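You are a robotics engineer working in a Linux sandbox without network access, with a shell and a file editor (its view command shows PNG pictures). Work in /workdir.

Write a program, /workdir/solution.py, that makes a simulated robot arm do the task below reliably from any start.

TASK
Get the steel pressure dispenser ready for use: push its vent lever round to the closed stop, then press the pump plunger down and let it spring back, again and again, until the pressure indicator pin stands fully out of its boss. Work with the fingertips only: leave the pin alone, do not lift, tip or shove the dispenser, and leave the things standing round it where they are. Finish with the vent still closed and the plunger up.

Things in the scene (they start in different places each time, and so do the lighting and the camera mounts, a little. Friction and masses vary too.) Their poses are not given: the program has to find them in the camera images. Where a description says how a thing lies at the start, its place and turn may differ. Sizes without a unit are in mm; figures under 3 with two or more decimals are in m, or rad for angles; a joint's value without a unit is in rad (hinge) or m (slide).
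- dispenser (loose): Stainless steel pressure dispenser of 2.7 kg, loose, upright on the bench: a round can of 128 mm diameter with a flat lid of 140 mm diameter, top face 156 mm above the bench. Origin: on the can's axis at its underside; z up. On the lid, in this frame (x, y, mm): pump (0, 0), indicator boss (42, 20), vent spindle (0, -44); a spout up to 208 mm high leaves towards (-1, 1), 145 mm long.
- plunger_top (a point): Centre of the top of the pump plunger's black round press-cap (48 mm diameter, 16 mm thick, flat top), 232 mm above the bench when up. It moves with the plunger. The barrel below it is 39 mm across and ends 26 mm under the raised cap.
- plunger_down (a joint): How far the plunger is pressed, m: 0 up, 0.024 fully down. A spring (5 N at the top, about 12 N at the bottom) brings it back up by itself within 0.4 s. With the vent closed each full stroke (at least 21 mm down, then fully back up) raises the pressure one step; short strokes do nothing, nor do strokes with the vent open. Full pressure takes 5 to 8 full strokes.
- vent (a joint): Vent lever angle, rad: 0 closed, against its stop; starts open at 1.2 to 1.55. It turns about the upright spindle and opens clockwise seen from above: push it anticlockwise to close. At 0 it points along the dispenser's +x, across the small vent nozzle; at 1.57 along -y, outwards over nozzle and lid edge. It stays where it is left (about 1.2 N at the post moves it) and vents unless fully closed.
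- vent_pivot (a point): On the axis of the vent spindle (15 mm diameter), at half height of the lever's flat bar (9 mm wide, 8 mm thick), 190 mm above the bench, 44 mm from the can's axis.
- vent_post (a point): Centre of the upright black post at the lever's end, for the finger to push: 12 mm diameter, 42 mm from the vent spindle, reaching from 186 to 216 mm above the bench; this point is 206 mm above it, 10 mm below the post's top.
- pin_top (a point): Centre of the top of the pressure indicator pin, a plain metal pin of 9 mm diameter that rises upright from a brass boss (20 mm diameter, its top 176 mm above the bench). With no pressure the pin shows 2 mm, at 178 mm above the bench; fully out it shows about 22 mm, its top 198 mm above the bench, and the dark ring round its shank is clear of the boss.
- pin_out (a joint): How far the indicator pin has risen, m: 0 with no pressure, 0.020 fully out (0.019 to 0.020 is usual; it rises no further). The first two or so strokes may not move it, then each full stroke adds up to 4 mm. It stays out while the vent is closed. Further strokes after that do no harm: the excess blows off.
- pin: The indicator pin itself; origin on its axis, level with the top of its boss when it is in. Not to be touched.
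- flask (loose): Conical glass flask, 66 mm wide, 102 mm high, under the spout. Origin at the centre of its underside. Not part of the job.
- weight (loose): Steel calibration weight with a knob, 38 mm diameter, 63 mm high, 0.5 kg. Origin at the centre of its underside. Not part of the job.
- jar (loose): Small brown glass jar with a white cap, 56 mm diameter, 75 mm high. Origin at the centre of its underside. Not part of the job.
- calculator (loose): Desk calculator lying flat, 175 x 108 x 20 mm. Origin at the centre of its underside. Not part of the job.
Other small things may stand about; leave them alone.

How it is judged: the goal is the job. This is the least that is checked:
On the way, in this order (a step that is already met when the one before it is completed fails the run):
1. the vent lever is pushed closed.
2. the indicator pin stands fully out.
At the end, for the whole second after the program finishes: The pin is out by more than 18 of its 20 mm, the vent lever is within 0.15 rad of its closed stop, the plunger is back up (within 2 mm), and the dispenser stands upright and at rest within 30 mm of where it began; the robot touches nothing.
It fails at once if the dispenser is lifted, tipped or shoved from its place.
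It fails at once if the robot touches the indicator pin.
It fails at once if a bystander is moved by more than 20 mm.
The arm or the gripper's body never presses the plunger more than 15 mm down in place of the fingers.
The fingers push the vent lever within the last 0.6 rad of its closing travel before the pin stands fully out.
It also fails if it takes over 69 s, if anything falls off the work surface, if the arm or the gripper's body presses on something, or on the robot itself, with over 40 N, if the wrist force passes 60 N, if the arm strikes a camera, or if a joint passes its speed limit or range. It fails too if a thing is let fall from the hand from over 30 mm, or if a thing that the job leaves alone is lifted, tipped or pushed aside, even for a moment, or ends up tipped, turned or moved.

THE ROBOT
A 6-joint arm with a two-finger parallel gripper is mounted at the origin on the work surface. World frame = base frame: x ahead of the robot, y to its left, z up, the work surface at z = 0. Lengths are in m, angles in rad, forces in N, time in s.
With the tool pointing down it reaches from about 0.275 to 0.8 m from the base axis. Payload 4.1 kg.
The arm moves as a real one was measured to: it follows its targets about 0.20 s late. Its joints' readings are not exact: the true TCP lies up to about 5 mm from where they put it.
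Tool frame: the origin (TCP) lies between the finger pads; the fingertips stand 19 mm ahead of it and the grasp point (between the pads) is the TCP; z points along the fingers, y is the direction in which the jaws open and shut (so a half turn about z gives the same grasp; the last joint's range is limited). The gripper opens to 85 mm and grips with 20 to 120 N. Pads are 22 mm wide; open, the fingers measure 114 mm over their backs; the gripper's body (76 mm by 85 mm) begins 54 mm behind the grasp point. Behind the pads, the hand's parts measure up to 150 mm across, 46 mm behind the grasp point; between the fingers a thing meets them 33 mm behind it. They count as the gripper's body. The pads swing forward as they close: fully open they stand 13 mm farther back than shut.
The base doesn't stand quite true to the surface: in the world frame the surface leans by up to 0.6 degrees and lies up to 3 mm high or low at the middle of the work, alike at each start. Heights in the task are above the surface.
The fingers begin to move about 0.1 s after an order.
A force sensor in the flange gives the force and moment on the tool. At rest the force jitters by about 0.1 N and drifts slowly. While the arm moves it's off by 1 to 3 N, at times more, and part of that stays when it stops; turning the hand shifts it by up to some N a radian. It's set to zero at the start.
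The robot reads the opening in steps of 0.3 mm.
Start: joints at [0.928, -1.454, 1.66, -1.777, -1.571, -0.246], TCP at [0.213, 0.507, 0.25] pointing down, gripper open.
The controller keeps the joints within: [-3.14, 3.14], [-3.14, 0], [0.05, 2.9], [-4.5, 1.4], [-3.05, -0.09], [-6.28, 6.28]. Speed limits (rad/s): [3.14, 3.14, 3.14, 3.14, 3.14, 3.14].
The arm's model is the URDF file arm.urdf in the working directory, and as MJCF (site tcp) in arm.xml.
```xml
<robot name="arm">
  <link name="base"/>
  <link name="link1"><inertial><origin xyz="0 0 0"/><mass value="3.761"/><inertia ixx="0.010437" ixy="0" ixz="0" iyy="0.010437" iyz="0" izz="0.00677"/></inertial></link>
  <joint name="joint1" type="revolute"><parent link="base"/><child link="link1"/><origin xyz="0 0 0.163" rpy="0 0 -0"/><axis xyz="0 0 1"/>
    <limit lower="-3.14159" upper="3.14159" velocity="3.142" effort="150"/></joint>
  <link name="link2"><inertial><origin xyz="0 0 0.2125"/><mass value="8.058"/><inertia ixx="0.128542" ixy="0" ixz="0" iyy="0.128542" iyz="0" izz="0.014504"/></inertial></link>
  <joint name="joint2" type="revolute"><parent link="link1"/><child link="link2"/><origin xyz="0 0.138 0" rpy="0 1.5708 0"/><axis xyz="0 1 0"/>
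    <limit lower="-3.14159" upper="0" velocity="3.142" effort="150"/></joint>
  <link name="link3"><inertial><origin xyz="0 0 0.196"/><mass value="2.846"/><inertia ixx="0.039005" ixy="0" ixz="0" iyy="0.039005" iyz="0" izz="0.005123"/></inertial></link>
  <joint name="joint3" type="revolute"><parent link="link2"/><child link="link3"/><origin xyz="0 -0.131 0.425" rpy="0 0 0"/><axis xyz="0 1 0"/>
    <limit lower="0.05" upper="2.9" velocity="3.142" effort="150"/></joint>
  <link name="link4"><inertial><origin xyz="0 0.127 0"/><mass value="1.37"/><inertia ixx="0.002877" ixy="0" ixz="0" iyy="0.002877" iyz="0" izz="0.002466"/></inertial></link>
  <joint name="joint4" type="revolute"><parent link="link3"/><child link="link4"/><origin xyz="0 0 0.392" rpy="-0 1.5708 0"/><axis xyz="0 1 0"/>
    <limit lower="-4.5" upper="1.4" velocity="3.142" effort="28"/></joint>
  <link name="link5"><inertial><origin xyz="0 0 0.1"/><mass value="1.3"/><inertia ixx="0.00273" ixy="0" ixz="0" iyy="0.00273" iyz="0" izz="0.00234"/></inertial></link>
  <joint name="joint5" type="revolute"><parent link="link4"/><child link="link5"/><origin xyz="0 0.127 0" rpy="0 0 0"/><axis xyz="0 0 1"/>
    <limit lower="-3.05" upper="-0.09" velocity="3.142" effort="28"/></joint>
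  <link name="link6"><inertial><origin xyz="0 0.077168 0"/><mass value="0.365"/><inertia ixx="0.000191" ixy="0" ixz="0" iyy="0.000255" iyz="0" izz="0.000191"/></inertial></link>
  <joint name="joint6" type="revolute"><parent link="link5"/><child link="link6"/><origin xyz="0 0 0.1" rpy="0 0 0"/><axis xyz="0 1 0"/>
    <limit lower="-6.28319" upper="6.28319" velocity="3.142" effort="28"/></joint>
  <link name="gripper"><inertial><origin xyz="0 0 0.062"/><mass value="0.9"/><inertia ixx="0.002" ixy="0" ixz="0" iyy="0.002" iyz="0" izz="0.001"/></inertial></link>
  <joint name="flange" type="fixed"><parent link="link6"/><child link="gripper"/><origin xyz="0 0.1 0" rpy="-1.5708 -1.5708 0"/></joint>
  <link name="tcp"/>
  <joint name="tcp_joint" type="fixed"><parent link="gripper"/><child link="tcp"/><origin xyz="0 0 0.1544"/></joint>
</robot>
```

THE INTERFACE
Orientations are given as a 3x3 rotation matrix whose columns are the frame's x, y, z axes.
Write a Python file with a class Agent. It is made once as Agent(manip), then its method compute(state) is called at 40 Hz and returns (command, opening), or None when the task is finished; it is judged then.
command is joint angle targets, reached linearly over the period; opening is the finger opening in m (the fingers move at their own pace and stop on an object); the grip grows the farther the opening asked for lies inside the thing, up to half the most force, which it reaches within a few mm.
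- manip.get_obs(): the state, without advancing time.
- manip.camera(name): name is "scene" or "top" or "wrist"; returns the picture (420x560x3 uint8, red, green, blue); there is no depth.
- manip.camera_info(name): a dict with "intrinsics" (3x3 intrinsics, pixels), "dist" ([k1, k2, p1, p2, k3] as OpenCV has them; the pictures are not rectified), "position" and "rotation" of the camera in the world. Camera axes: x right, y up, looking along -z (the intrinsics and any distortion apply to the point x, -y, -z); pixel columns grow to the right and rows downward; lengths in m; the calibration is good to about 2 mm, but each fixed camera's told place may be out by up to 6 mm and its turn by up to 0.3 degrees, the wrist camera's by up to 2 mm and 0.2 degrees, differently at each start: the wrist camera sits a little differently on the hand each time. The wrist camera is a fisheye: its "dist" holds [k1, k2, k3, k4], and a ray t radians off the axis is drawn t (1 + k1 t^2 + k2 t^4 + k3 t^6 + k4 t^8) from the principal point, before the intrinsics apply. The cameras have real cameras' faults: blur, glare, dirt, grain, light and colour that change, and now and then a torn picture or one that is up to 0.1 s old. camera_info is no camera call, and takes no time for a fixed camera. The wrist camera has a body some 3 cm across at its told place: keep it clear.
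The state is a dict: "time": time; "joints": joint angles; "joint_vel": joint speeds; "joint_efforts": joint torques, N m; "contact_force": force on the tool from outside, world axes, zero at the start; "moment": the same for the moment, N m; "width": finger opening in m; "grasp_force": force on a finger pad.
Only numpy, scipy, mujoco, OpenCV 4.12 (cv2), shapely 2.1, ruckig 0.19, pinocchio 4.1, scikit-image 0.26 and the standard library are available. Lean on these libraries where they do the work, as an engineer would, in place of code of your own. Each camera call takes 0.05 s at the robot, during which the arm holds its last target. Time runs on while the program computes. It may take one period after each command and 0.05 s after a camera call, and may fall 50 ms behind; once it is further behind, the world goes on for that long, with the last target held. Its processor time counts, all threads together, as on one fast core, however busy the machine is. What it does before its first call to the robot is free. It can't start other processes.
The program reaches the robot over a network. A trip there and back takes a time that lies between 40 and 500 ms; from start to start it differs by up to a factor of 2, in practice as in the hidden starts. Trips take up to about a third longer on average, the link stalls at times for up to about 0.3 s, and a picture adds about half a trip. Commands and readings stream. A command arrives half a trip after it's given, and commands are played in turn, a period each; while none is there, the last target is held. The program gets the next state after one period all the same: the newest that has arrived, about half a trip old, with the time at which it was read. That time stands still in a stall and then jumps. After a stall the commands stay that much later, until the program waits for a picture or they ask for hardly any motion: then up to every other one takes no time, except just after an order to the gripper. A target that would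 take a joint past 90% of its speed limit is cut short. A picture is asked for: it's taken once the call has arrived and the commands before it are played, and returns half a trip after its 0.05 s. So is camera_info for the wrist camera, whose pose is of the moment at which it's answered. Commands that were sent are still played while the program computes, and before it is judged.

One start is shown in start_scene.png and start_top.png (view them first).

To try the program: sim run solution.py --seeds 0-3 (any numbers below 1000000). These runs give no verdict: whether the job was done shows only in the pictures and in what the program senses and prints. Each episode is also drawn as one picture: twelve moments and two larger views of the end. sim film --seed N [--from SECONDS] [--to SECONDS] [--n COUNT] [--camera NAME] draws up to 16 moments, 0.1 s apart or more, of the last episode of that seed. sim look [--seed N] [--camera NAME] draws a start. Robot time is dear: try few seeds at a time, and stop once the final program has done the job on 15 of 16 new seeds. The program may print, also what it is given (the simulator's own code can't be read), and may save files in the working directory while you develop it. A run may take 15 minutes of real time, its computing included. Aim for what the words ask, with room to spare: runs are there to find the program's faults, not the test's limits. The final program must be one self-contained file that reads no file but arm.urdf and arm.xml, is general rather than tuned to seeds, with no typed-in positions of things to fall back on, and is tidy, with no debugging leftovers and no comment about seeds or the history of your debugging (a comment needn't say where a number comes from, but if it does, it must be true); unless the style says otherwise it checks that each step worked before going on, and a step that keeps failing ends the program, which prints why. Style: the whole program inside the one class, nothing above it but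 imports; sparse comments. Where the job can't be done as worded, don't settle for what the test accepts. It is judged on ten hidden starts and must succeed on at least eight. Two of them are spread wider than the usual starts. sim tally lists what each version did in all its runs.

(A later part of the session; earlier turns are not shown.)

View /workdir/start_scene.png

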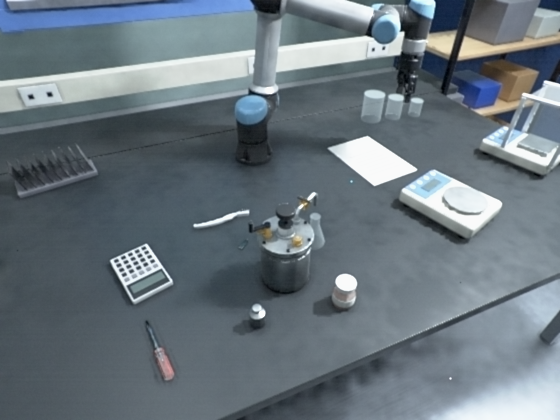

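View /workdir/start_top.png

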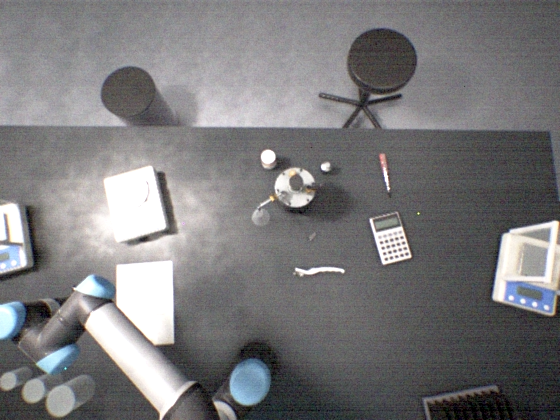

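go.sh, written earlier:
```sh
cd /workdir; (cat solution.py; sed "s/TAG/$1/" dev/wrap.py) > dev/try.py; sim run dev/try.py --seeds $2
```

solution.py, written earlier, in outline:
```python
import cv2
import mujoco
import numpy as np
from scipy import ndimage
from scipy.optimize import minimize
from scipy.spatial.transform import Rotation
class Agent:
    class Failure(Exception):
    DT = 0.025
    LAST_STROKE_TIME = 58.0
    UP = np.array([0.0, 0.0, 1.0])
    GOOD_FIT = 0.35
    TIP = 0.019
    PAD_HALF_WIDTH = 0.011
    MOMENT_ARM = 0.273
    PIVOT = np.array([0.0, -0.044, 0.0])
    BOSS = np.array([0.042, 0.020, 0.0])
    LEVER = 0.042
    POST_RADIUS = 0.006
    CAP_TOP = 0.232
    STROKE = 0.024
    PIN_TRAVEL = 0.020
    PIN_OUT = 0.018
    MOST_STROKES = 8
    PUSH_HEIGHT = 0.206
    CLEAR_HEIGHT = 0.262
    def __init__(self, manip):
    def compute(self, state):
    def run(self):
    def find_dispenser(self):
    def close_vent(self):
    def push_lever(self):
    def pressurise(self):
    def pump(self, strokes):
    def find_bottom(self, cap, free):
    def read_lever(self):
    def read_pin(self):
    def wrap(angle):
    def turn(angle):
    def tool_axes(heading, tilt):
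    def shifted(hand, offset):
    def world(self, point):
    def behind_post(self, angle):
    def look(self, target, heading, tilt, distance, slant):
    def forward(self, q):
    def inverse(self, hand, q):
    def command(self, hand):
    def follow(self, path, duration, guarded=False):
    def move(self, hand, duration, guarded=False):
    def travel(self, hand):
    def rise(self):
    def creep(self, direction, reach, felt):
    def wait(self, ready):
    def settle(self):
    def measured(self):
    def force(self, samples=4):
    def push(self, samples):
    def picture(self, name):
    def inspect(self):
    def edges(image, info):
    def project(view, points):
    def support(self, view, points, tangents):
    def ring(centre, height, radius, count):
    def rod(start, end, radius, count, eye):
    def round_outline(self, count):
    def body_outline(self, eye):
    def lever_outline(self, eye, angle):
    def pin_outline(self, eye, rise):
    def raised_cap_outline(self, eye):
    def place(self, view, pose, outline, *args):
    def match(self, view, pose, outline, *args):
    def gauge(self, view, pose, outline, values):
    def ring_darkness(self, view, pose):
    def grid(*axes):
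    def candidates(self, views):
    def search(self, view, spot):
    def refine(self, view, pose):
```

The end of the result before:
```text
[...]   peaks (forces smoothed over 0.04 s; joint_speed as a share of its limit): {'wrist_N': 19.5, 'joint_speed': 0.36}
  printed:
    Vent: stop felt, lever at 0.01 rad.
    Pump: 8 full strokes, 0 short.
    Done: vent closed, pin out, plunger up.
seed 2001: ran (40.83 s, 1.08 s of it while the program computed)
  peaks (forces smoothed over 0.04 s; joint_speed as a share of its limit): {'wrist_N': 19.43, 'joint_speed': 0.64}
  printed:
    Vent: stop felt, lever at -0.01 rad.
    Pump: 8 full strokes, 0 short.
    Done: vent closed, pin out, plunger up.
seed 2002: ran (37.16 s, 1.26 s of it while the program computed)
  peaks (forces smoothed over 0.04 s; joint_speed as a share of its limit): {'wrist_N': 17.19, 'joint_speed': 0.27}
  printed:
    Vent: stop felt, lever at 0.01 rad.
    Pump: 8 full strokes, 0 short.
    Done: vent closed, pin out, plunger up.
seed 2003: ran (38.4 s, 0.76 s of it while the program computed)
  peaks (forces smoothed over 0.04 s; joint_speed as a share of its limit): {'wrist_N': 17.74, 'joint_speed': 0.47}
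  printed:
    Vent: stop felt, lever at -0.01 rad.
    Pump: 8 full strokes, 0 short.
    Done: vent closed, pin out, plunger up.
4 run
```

```bash
cd /workdir; sim run solution.py --seeds 2004-2009 | grep -v drawn
```

```text
seed 2004: ran (55.76 s, 1.2 s of it while the program computed)
  peaks (forces smoothed over 0.04 s; joint_speed as a share of its limit): {'wrist_N': 18.38, 'joint_speed': 0.4}
  printed:
    Vent: stop felt, lever at 0.00 rad.
    Pump: 8 full strokes, 0 short.
    Pump: 4 full strokes, 0 short.
    Done: vent closed, pin out, plunger up.
seed 2005: ran (42.38 s, 1.32 s of it while the program computed)
  peaks (forces smoothed over 0.04 s; joint_speed as a share of its limit): {'wrist_N': 18.4, 'joint_speed': 0.64}
  printed:
    Vent: stop felt, lever at -0.02 rad.
    Pump: 8 full strokes, 0 short.
    Done: vent closed, pin out, plunger up.
seed 2006: ran (37.09 s, 1.06 s of it while the program computed)
  peaks (forces smoothed over 0.04 s; joint_speed as a share of its limit): {'wrist_N': 18.16, 'joint_speed': 0.51}
  printed:
    Vent: stop felt, lever at 0.00 rad.
    Pump: 8 full strokes, 0 short.
    Done: vent closed, pin out, plunger up.
seed 2007: ran (37.76 s, 1.16 s of it while the program computed)
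  peaks (forces smoothed over 0.04 s; joint_speed as a share of its limit): {'wrist_N': 19.06, 'joint_speed': 0.3}
  printed:
    Vent: stop felt, lever at 0.02 rad.
    Pump: 8 full strokes, 0 short.
    Done: vent closed, pin out, plunger up.
seed 2008: ran (38.23 s, 0.86 s of it while the program computed)
  peaks (forces smoothed over 0.04 s; joint_speed as a share of its limit): {'wrist_N': 18.02, 'joint_speed': 0.58}
  printed:
    Vent: stop felt, lever at 0.01 rad.
    Pump: 8 full strokes, 0 short.
    Done: vent closed, pin out, plunger up.
seed 2009: ran (40.16 s, 1.4 s of it while the program computed)
  peaks (forces smoothed over 0.04 s; joint_speed as a share of its limit): {'wrist_N': 17.18, 'joint_speed': 0.64}
  printed:
    Vent: stop felt, lever at -0.02 rad.
    Pump: 8 full strokes, 0 short.
    Done: vent closed, pin out, plunger up.
6 run
```

```bash
cd /workdir; sim film --seed 2004 --from 35 --to 39.5 --n 4 --camera wrist; ls -t pics | head -8
```

```text
picture: /workdir/pics/part_1_2004.png
part_1_2004.png
film_27_2009.png
film_27_2008.png
film_27_2007.png
film_27_2006.png
film_27_2005.png
film_27_2004.png
film_21_2003.png
```

View /workdir/pics/part_1_2004.png

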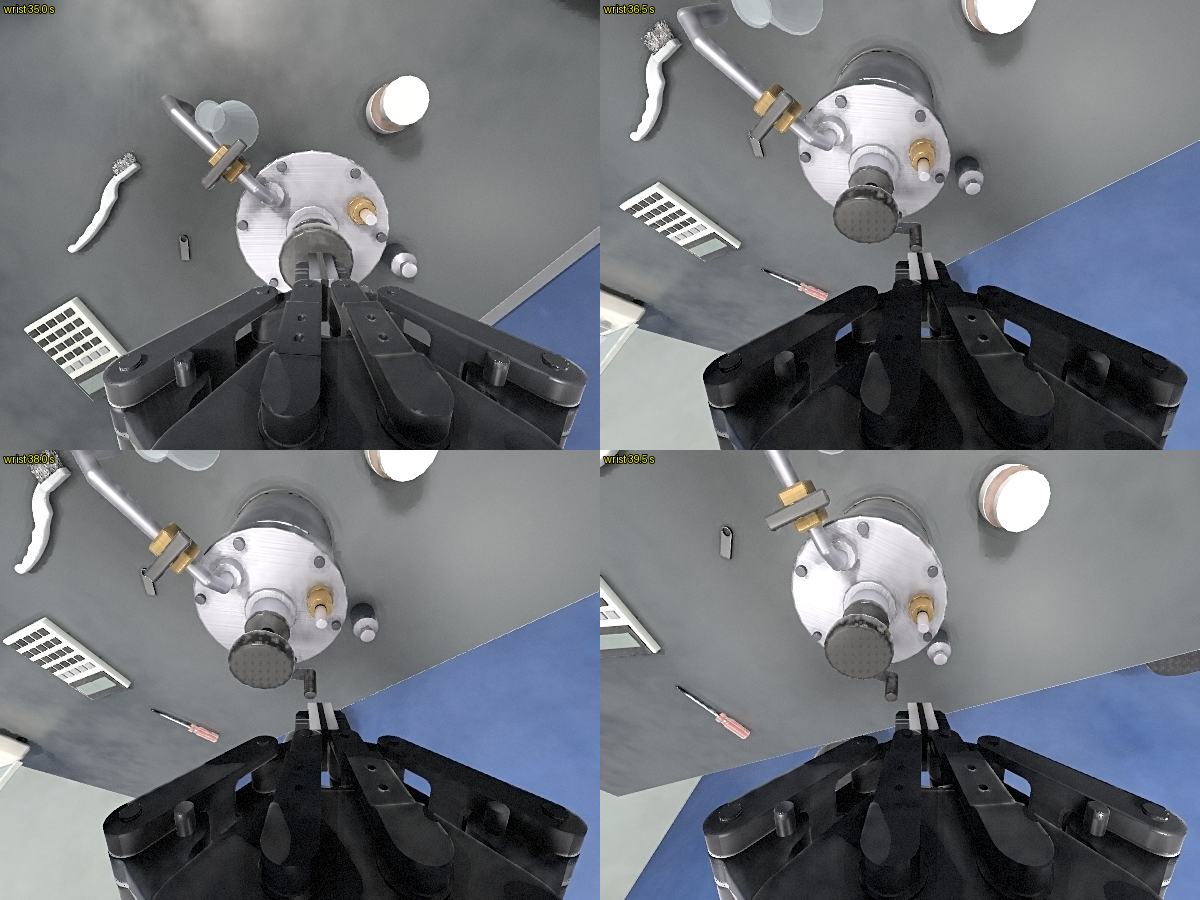

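```bash
cd /workdir; sim film --seed 2004 --from 52.5 --to 55.7 --n 4 --camera wrist; python -c "
import cv2,numpy as np,glob,os
f=max(glob.glob('pics/part_*_2004.png'),key=os.path.getmtime)
r=[]
for g in ('pics/part_1_2004.png',f):
    a=cv2.imread(g); r.append(np.hstack([cv2.resize(a[y:y+80,x:x+70],None,fx=6,fy=6,interpolation=cv2.INTER_CUBIC) for x,y in ((890,125),(287,575),(887,575))]))
cv2.imwrite('dev/a.png',np.vstack(r))"
```

View /workdir/dev/a.png

```text
picture: /workdir/pics/part_2_2004.png
```

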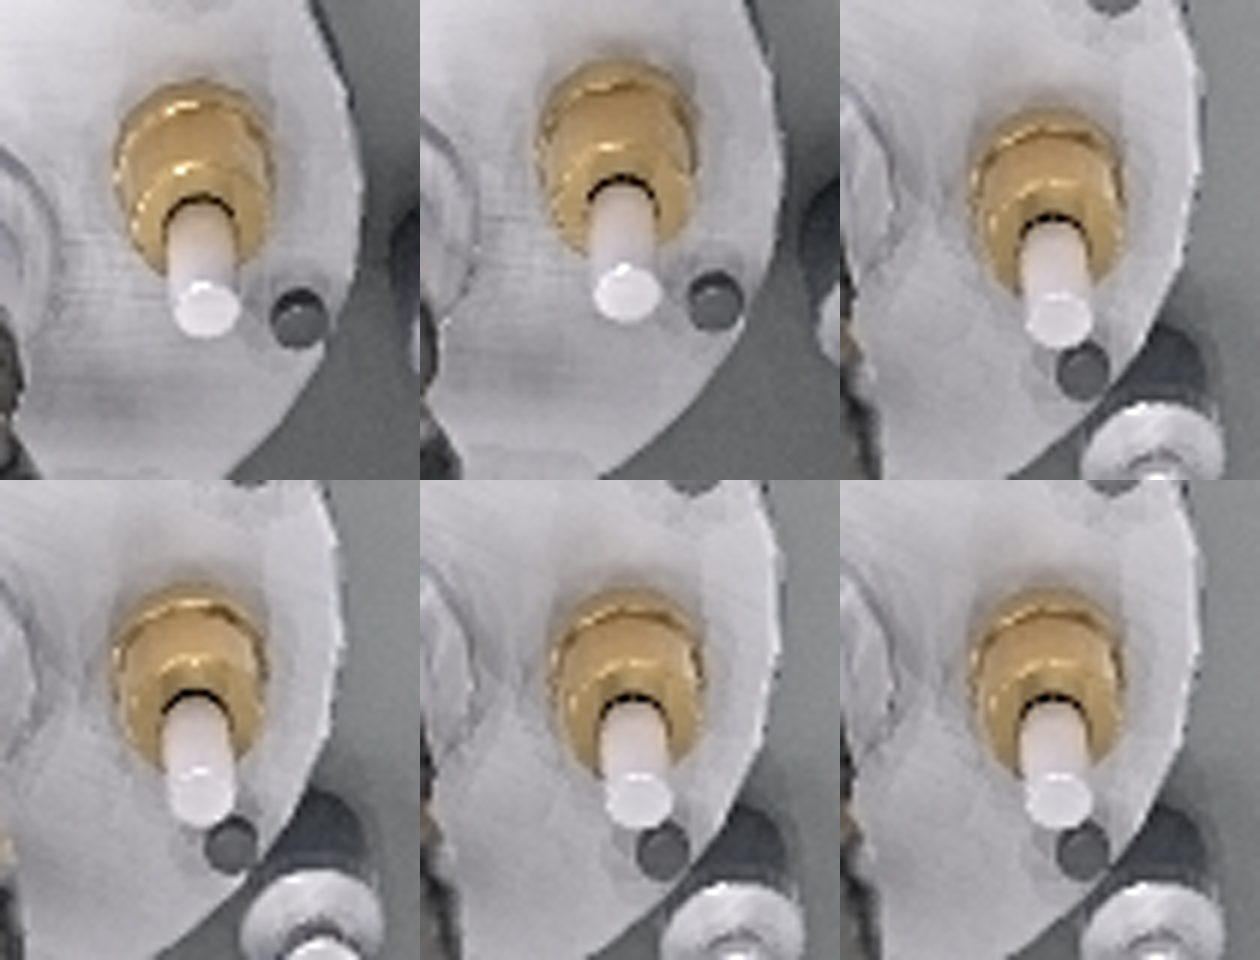

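```bash
cd /workdir; cat >> dev/wrap.py <<'E'
    def read_pin(s):
        r = yield from super().read_pin(); s.note('read', -1 if r is None else r); s.LAST_STROKE_TIME=0; return r
E
bash dev/go.sh d 2004; cat > dev/d.py <<'E'
import sys,pickle,numpy as np,cv2,glob
sys.path.insert(0,'.')
from solution import Agent
a=Agent(None); ims=[]
for n,t,v,p in pickle.load(open(glob.glob('dev/log/d_*')[0],'rb'))['views']:
    if t>30:
        v=a.edges(v['image'],v); p,q=a.refine(v,p); print(t,q,a.match(v,p,a.raised_cap_outline),a.gauge(v,p,a.pin_outline,np.arange(-.002,.0225,.0005)),a.ring_darkness(v,p))
        ims.append(cv2.resize(v['image'][20:260,150:400,::-1],None,fx=3,fy=3,interpolation=cv2.INTER_CUBIC))
cv2.imwrite('dev/a.png',np.hstack(ims[:2]))
E
python dev/d.py
```

View /workdir/dev/a.png

```text
seed 2004: ran (40.27 s, 0.78 s of it while the program computed)
  peaks (forces smoothed over 0.04 s; joint_speed as a share of its limit): {'wrist_N': 18.47, 'joint_speed': 0.39}
  printed:
    Vent: stop felt, lever at 0.03 rad.
    Pump: 8 full strokes, 0 short.
    38.49 read -1.0
    Stopped: the pin and the raised plunger could not be made out.
    dev/log/d_85494309.pkl
seed 2004 drawn, picture: /workdir/pics/film_28_2004.png
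1 run
36.525 0.4908008873462677 0.37854964 (np.float64(0.020499999999999997), np.float32(0.48453414)) 0.1937669376693767
38.4917 0.4806421399116516 0.27956414 (np.float64(0.008), np.float32(0.55955416)) 0.2790697674418604
```

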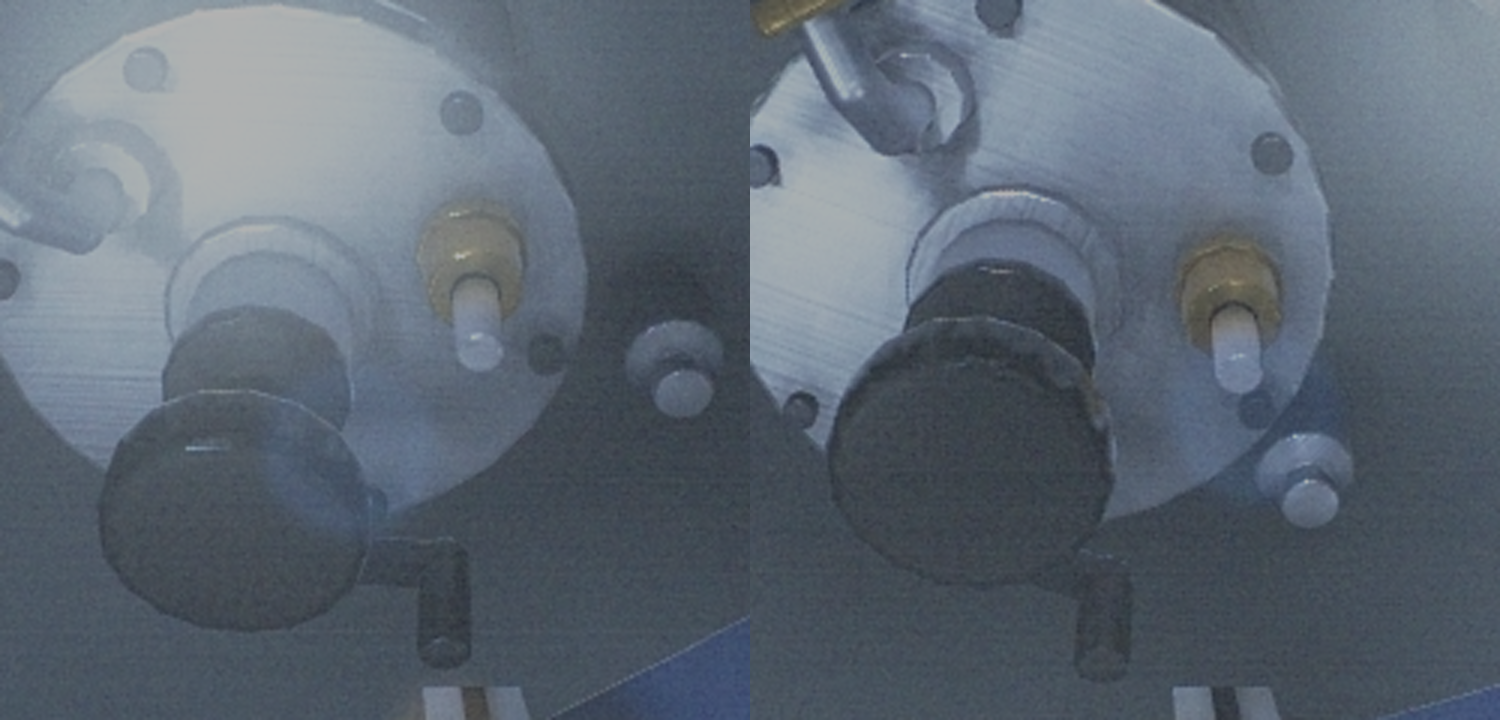

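```bash
cd /workdir; sim run solution.py --seeds 2010-2015 | grep -v drawn; sim tally; python - <<'E'
import cv2,numpy as np,glob,re
F={}
for f in sorted(glob.glob('pics/film_*_20[01]?.png'),key=lambda f:-int(f.split('_')[1])):
    if not f.startswith('pics/film_28_'): F.setdefault(int(f[-8:-4]),f)
ims=[cv2.imread(F[s]) for s in sorted(F)]; print(len(ims))
w=[cv2.resize(i[700:960,150:430],None,fx=1.7,fy=1.7,interpolation=cv2.INTER_CUBIC) for i in ims]
cv2.imwrite('dev/a.png',np.vstack([np.hstack(w[4*r:4*r+4]) for r in range(4)]))
w=[cv2.resize(np.hstack([i[60:190,60:240],i[510:640,960:1140]]),None,fx=1.35,fy=1.35,interpolation=cv2.INTER_CUBIC) for i in ims]
cv2.imwrite('dev/b.png',np.vstack([np.hstack(w[4*r:4*r+4]) for r in range(4)]))
E
```

View /workdir/dev/a.png

View /workdir/dev/b.png

```text
seed 2010: ran (39.37 s, 0.64 s of it while the program computed)
  peaks (forces smoothed over 0.04 s; joint_speed as a share of its limit): {'wrist_N': 16.24, 'joint_speed': 0.65}
  printed:
    Vent: stop felt, lever at 0.02 rad.
    Pump: 8 full strokes, 0 short.
    Done: vent closed, pin out, plunger up.
seed 2011: ran (39.54 s, 0.88 s of it while the program computed)
  peaks (forces smoothed over 0.04 s; joint_speed as a share of its limit): {'wrist_N': 17.02, 'joint_speed': 0.51}
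  printed:
    Vent: stop felt, lever at 0.02 rad.
    Pump: 8 full strokes, 0 short.
    Done: vent closed, pin out, plunger up.
seed 2012: ran (41.73 s, 0.92 s of it while the program computed)
  peaks (forces smoothed over 0.04 s; joint_speed as a share of its limit): {'wrist_N': 17.28, 'joint_speed': 0.63}
  printed:
    Vent: stop felt, lever at -0.01 rad.
    Pump: 8 full strokes, 0 short.
    Done: vent closed, pin out, plunger up.
seed 2013: ran (39.18 s, 0.88 s of it while the program computed)
  peaks (forces smoothed over 0.04 s; joint_speed as a share of its limit): {'wrist_N': 18.58, 'joint_speed': 0.53}
  printed:
    Vent: stop felt, lever at -0.02 rad.
    Pump: 8 full strokes, 0 short.
    Done: vent closed, pin out, plunger up.
seed 2014: ran (54.53 s, 0.98 s of it while the program computed)
  peaks (forces smoothed over 0.04 s; joint_speed as a share of its limit): {'wrist_N': 17.94, 'joint_speed': 0.4}
  printed:
    Vent: stop felt, lever at 0.01 rad.
    Pump: 8 full strokes, 0 short.
    Pump: 4 full strokes, 0 short.
    Stopped: the pin and the raised plunger could not be made out.
seed 2015: ran (39.59 s, 1.07 s of it while the program computed)
  peaks (forces smoothed over 0.04 s; joint_speed as a share of its limit): {'wrist_N': 18.04, 'joint_speed': 0.49}
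  printed:
    Vent: stop felt, lever at 0.03 rad.
    Pump: 8 full strokes, 0 short.
    Done: vent closed, pin out, plunger up.
6 run
version 1, dev/survey.py: 2 runs, on seeds 1-2; peak wrist force 2 N, highest fall 0 mm, largest shift of a thing to be left alone 0 mm
version 2, dev/survey2.py: 3 runs, on seeds 2-4; peak wrist force 1 N, highest fall 0 mm, largest shift of a thing to be left alone 0 mm
version 3, dev/try.py: 1 runs, on seeds 2; peak wrist force 30 N, highest fall 0 mm, largest shift of a thing to be left alone 1 mm
version 4, dev/try.py: 3 runs, on seeds 9-11; peak wrist force 18 N, highest fall 0 mm, largest shift of a thing to be left alone 0 mm
version 5, dev/try.py: 4 runs, on seeds 20-23; peak wrist force 18 N, highest fall 0 mm, largest shift of a thing to be left alone 0 mm
version 6, solution.py: 4 runs, on seeds 1000-1003; peak wrist force 19 N, highest fall 0 mm, largest shift of a thing to be left alone 0 mm
version 7, solution.py as it stands: 16 runs, on seeds 2000-2015; peak wrist force 20 N, highest fall 0 mm, largest shift of a thing to be left alone 0 mm
version 8, dev/try.py: 1 runs, on seeds 2004; peak wrist force 18 N, highest fall 0 mm, largest shift of a thing to be left alone 0 mm
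16
```

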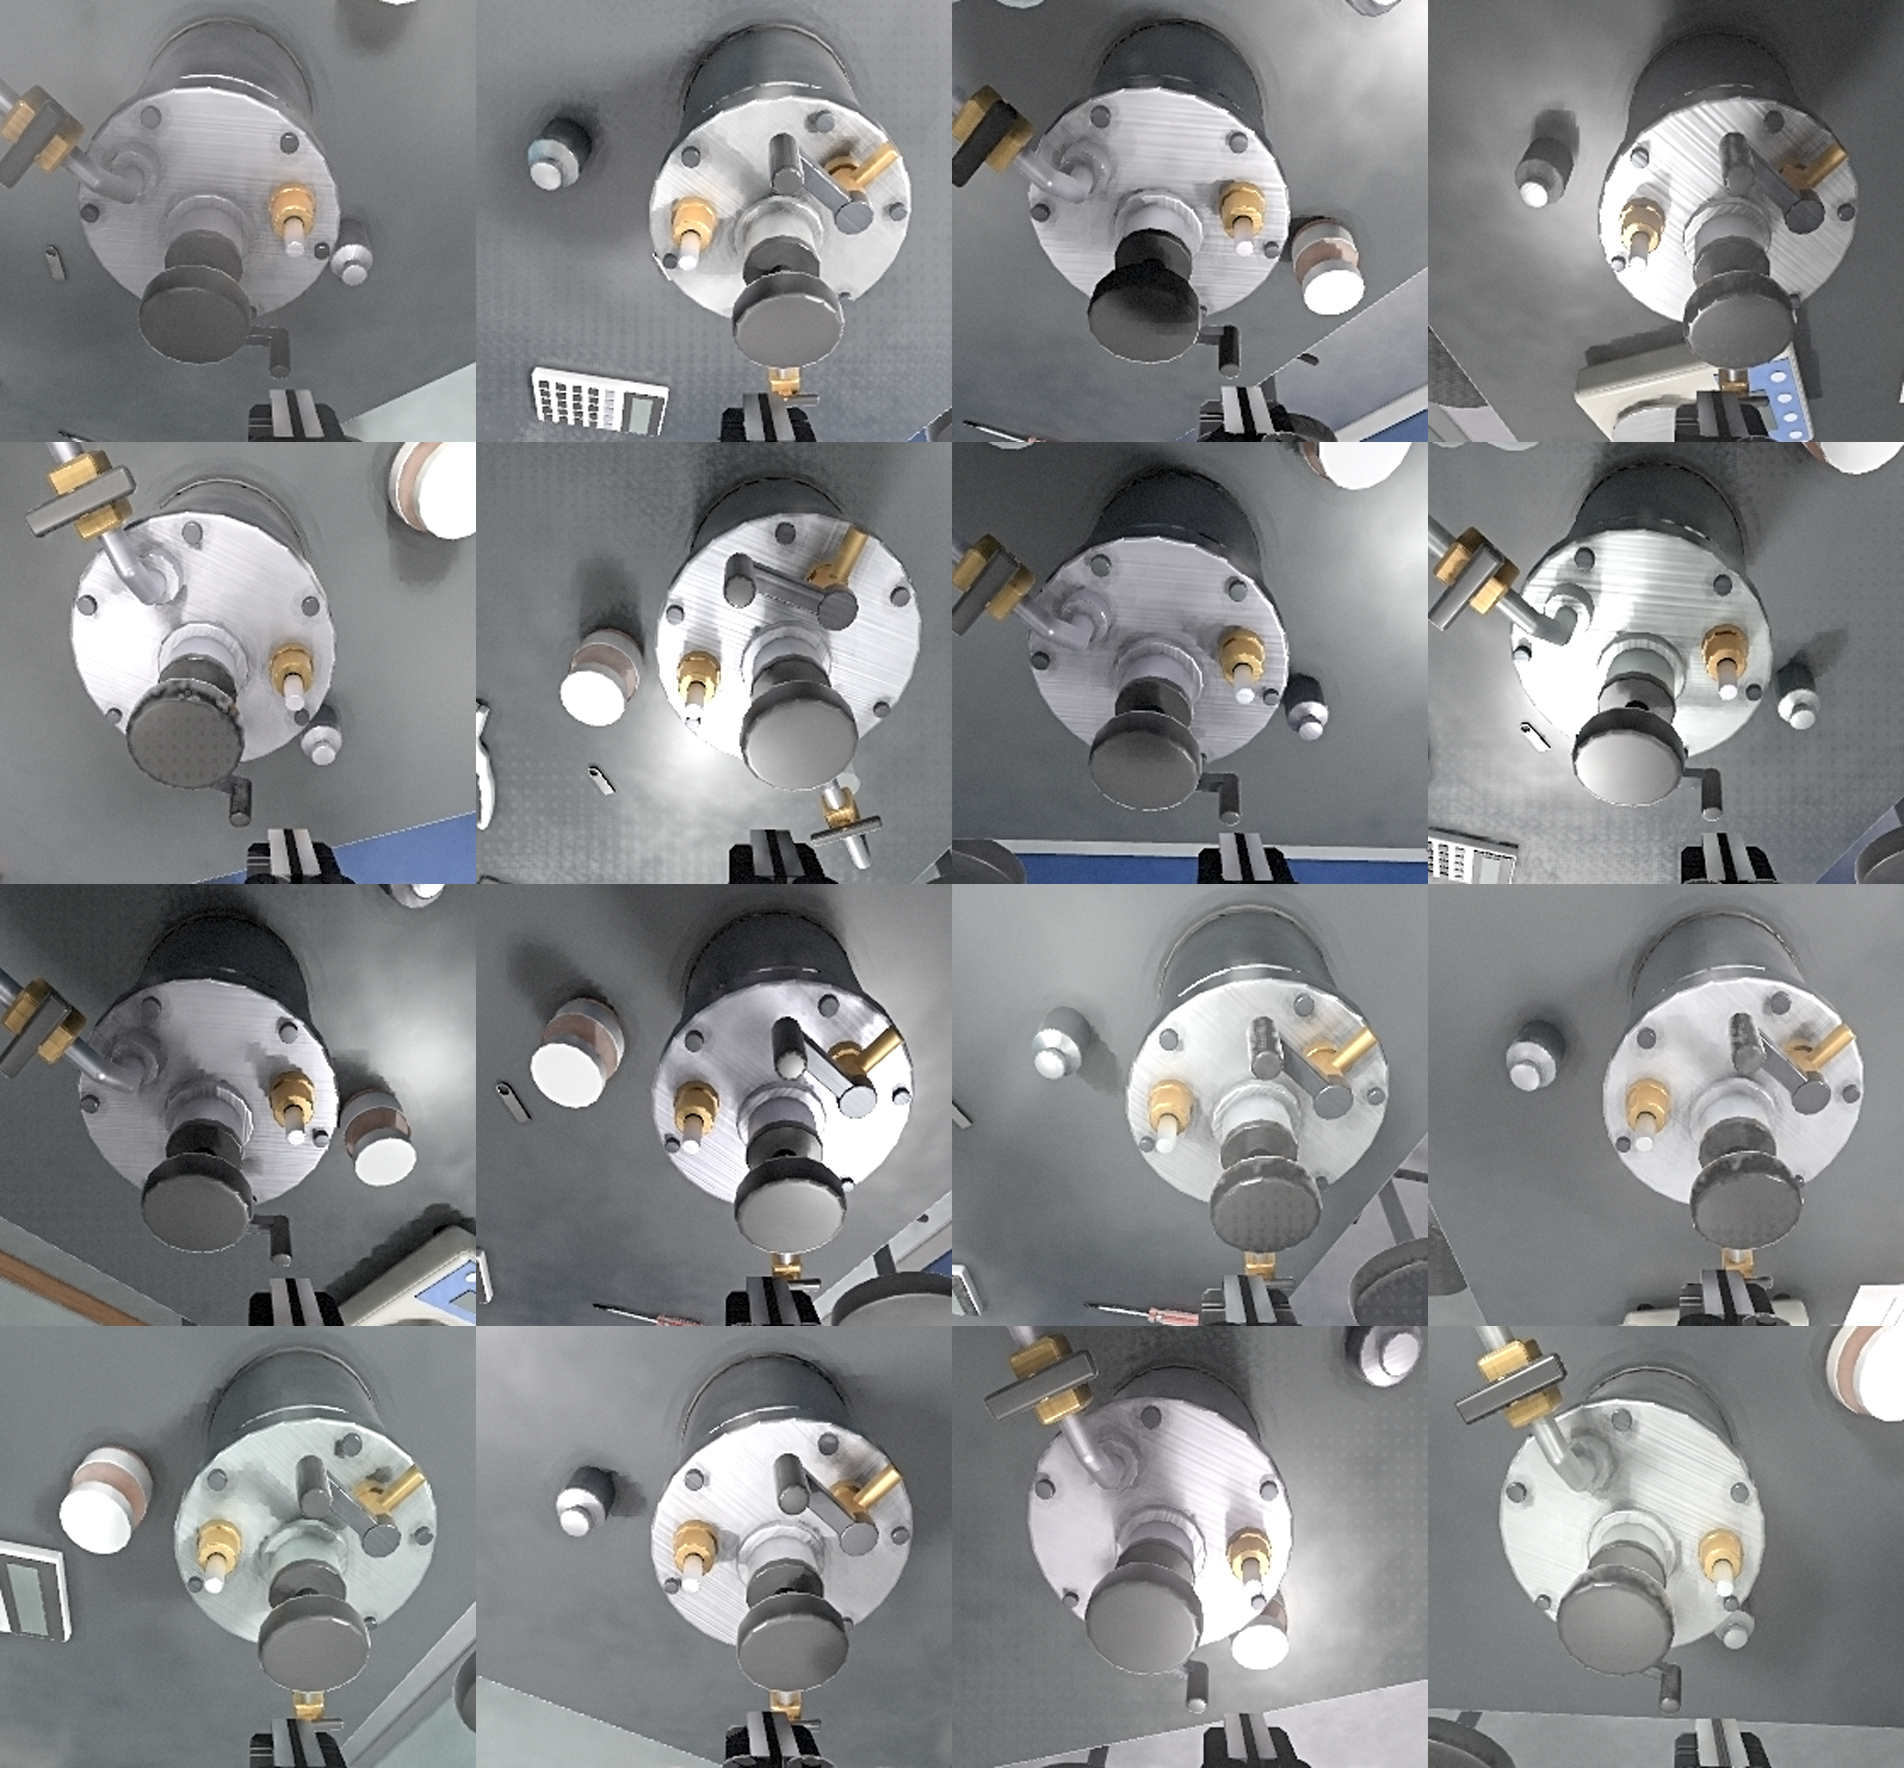

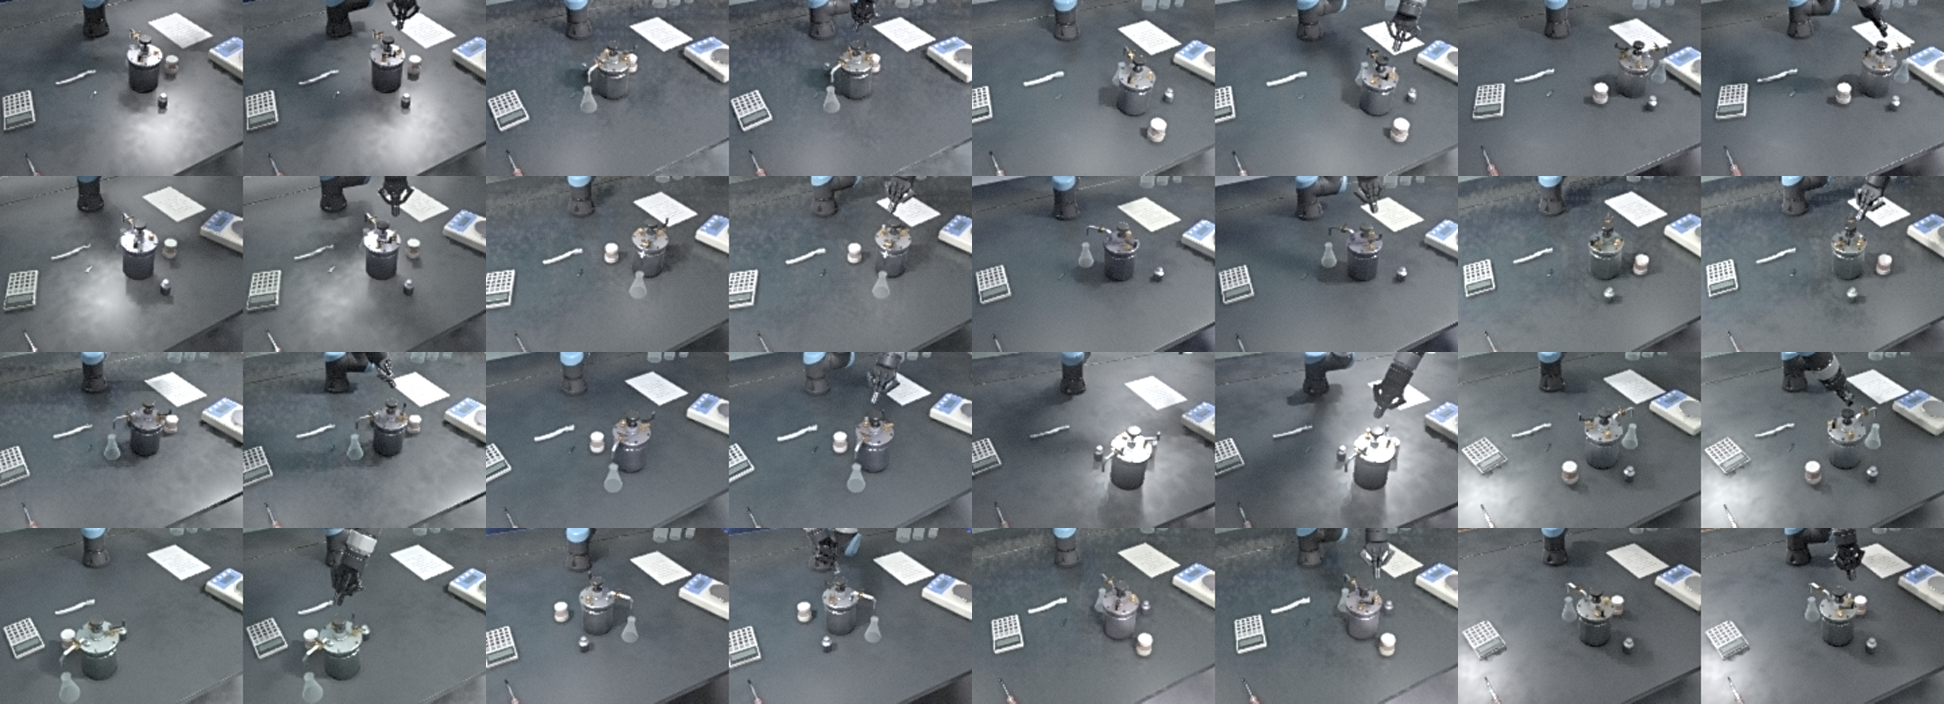

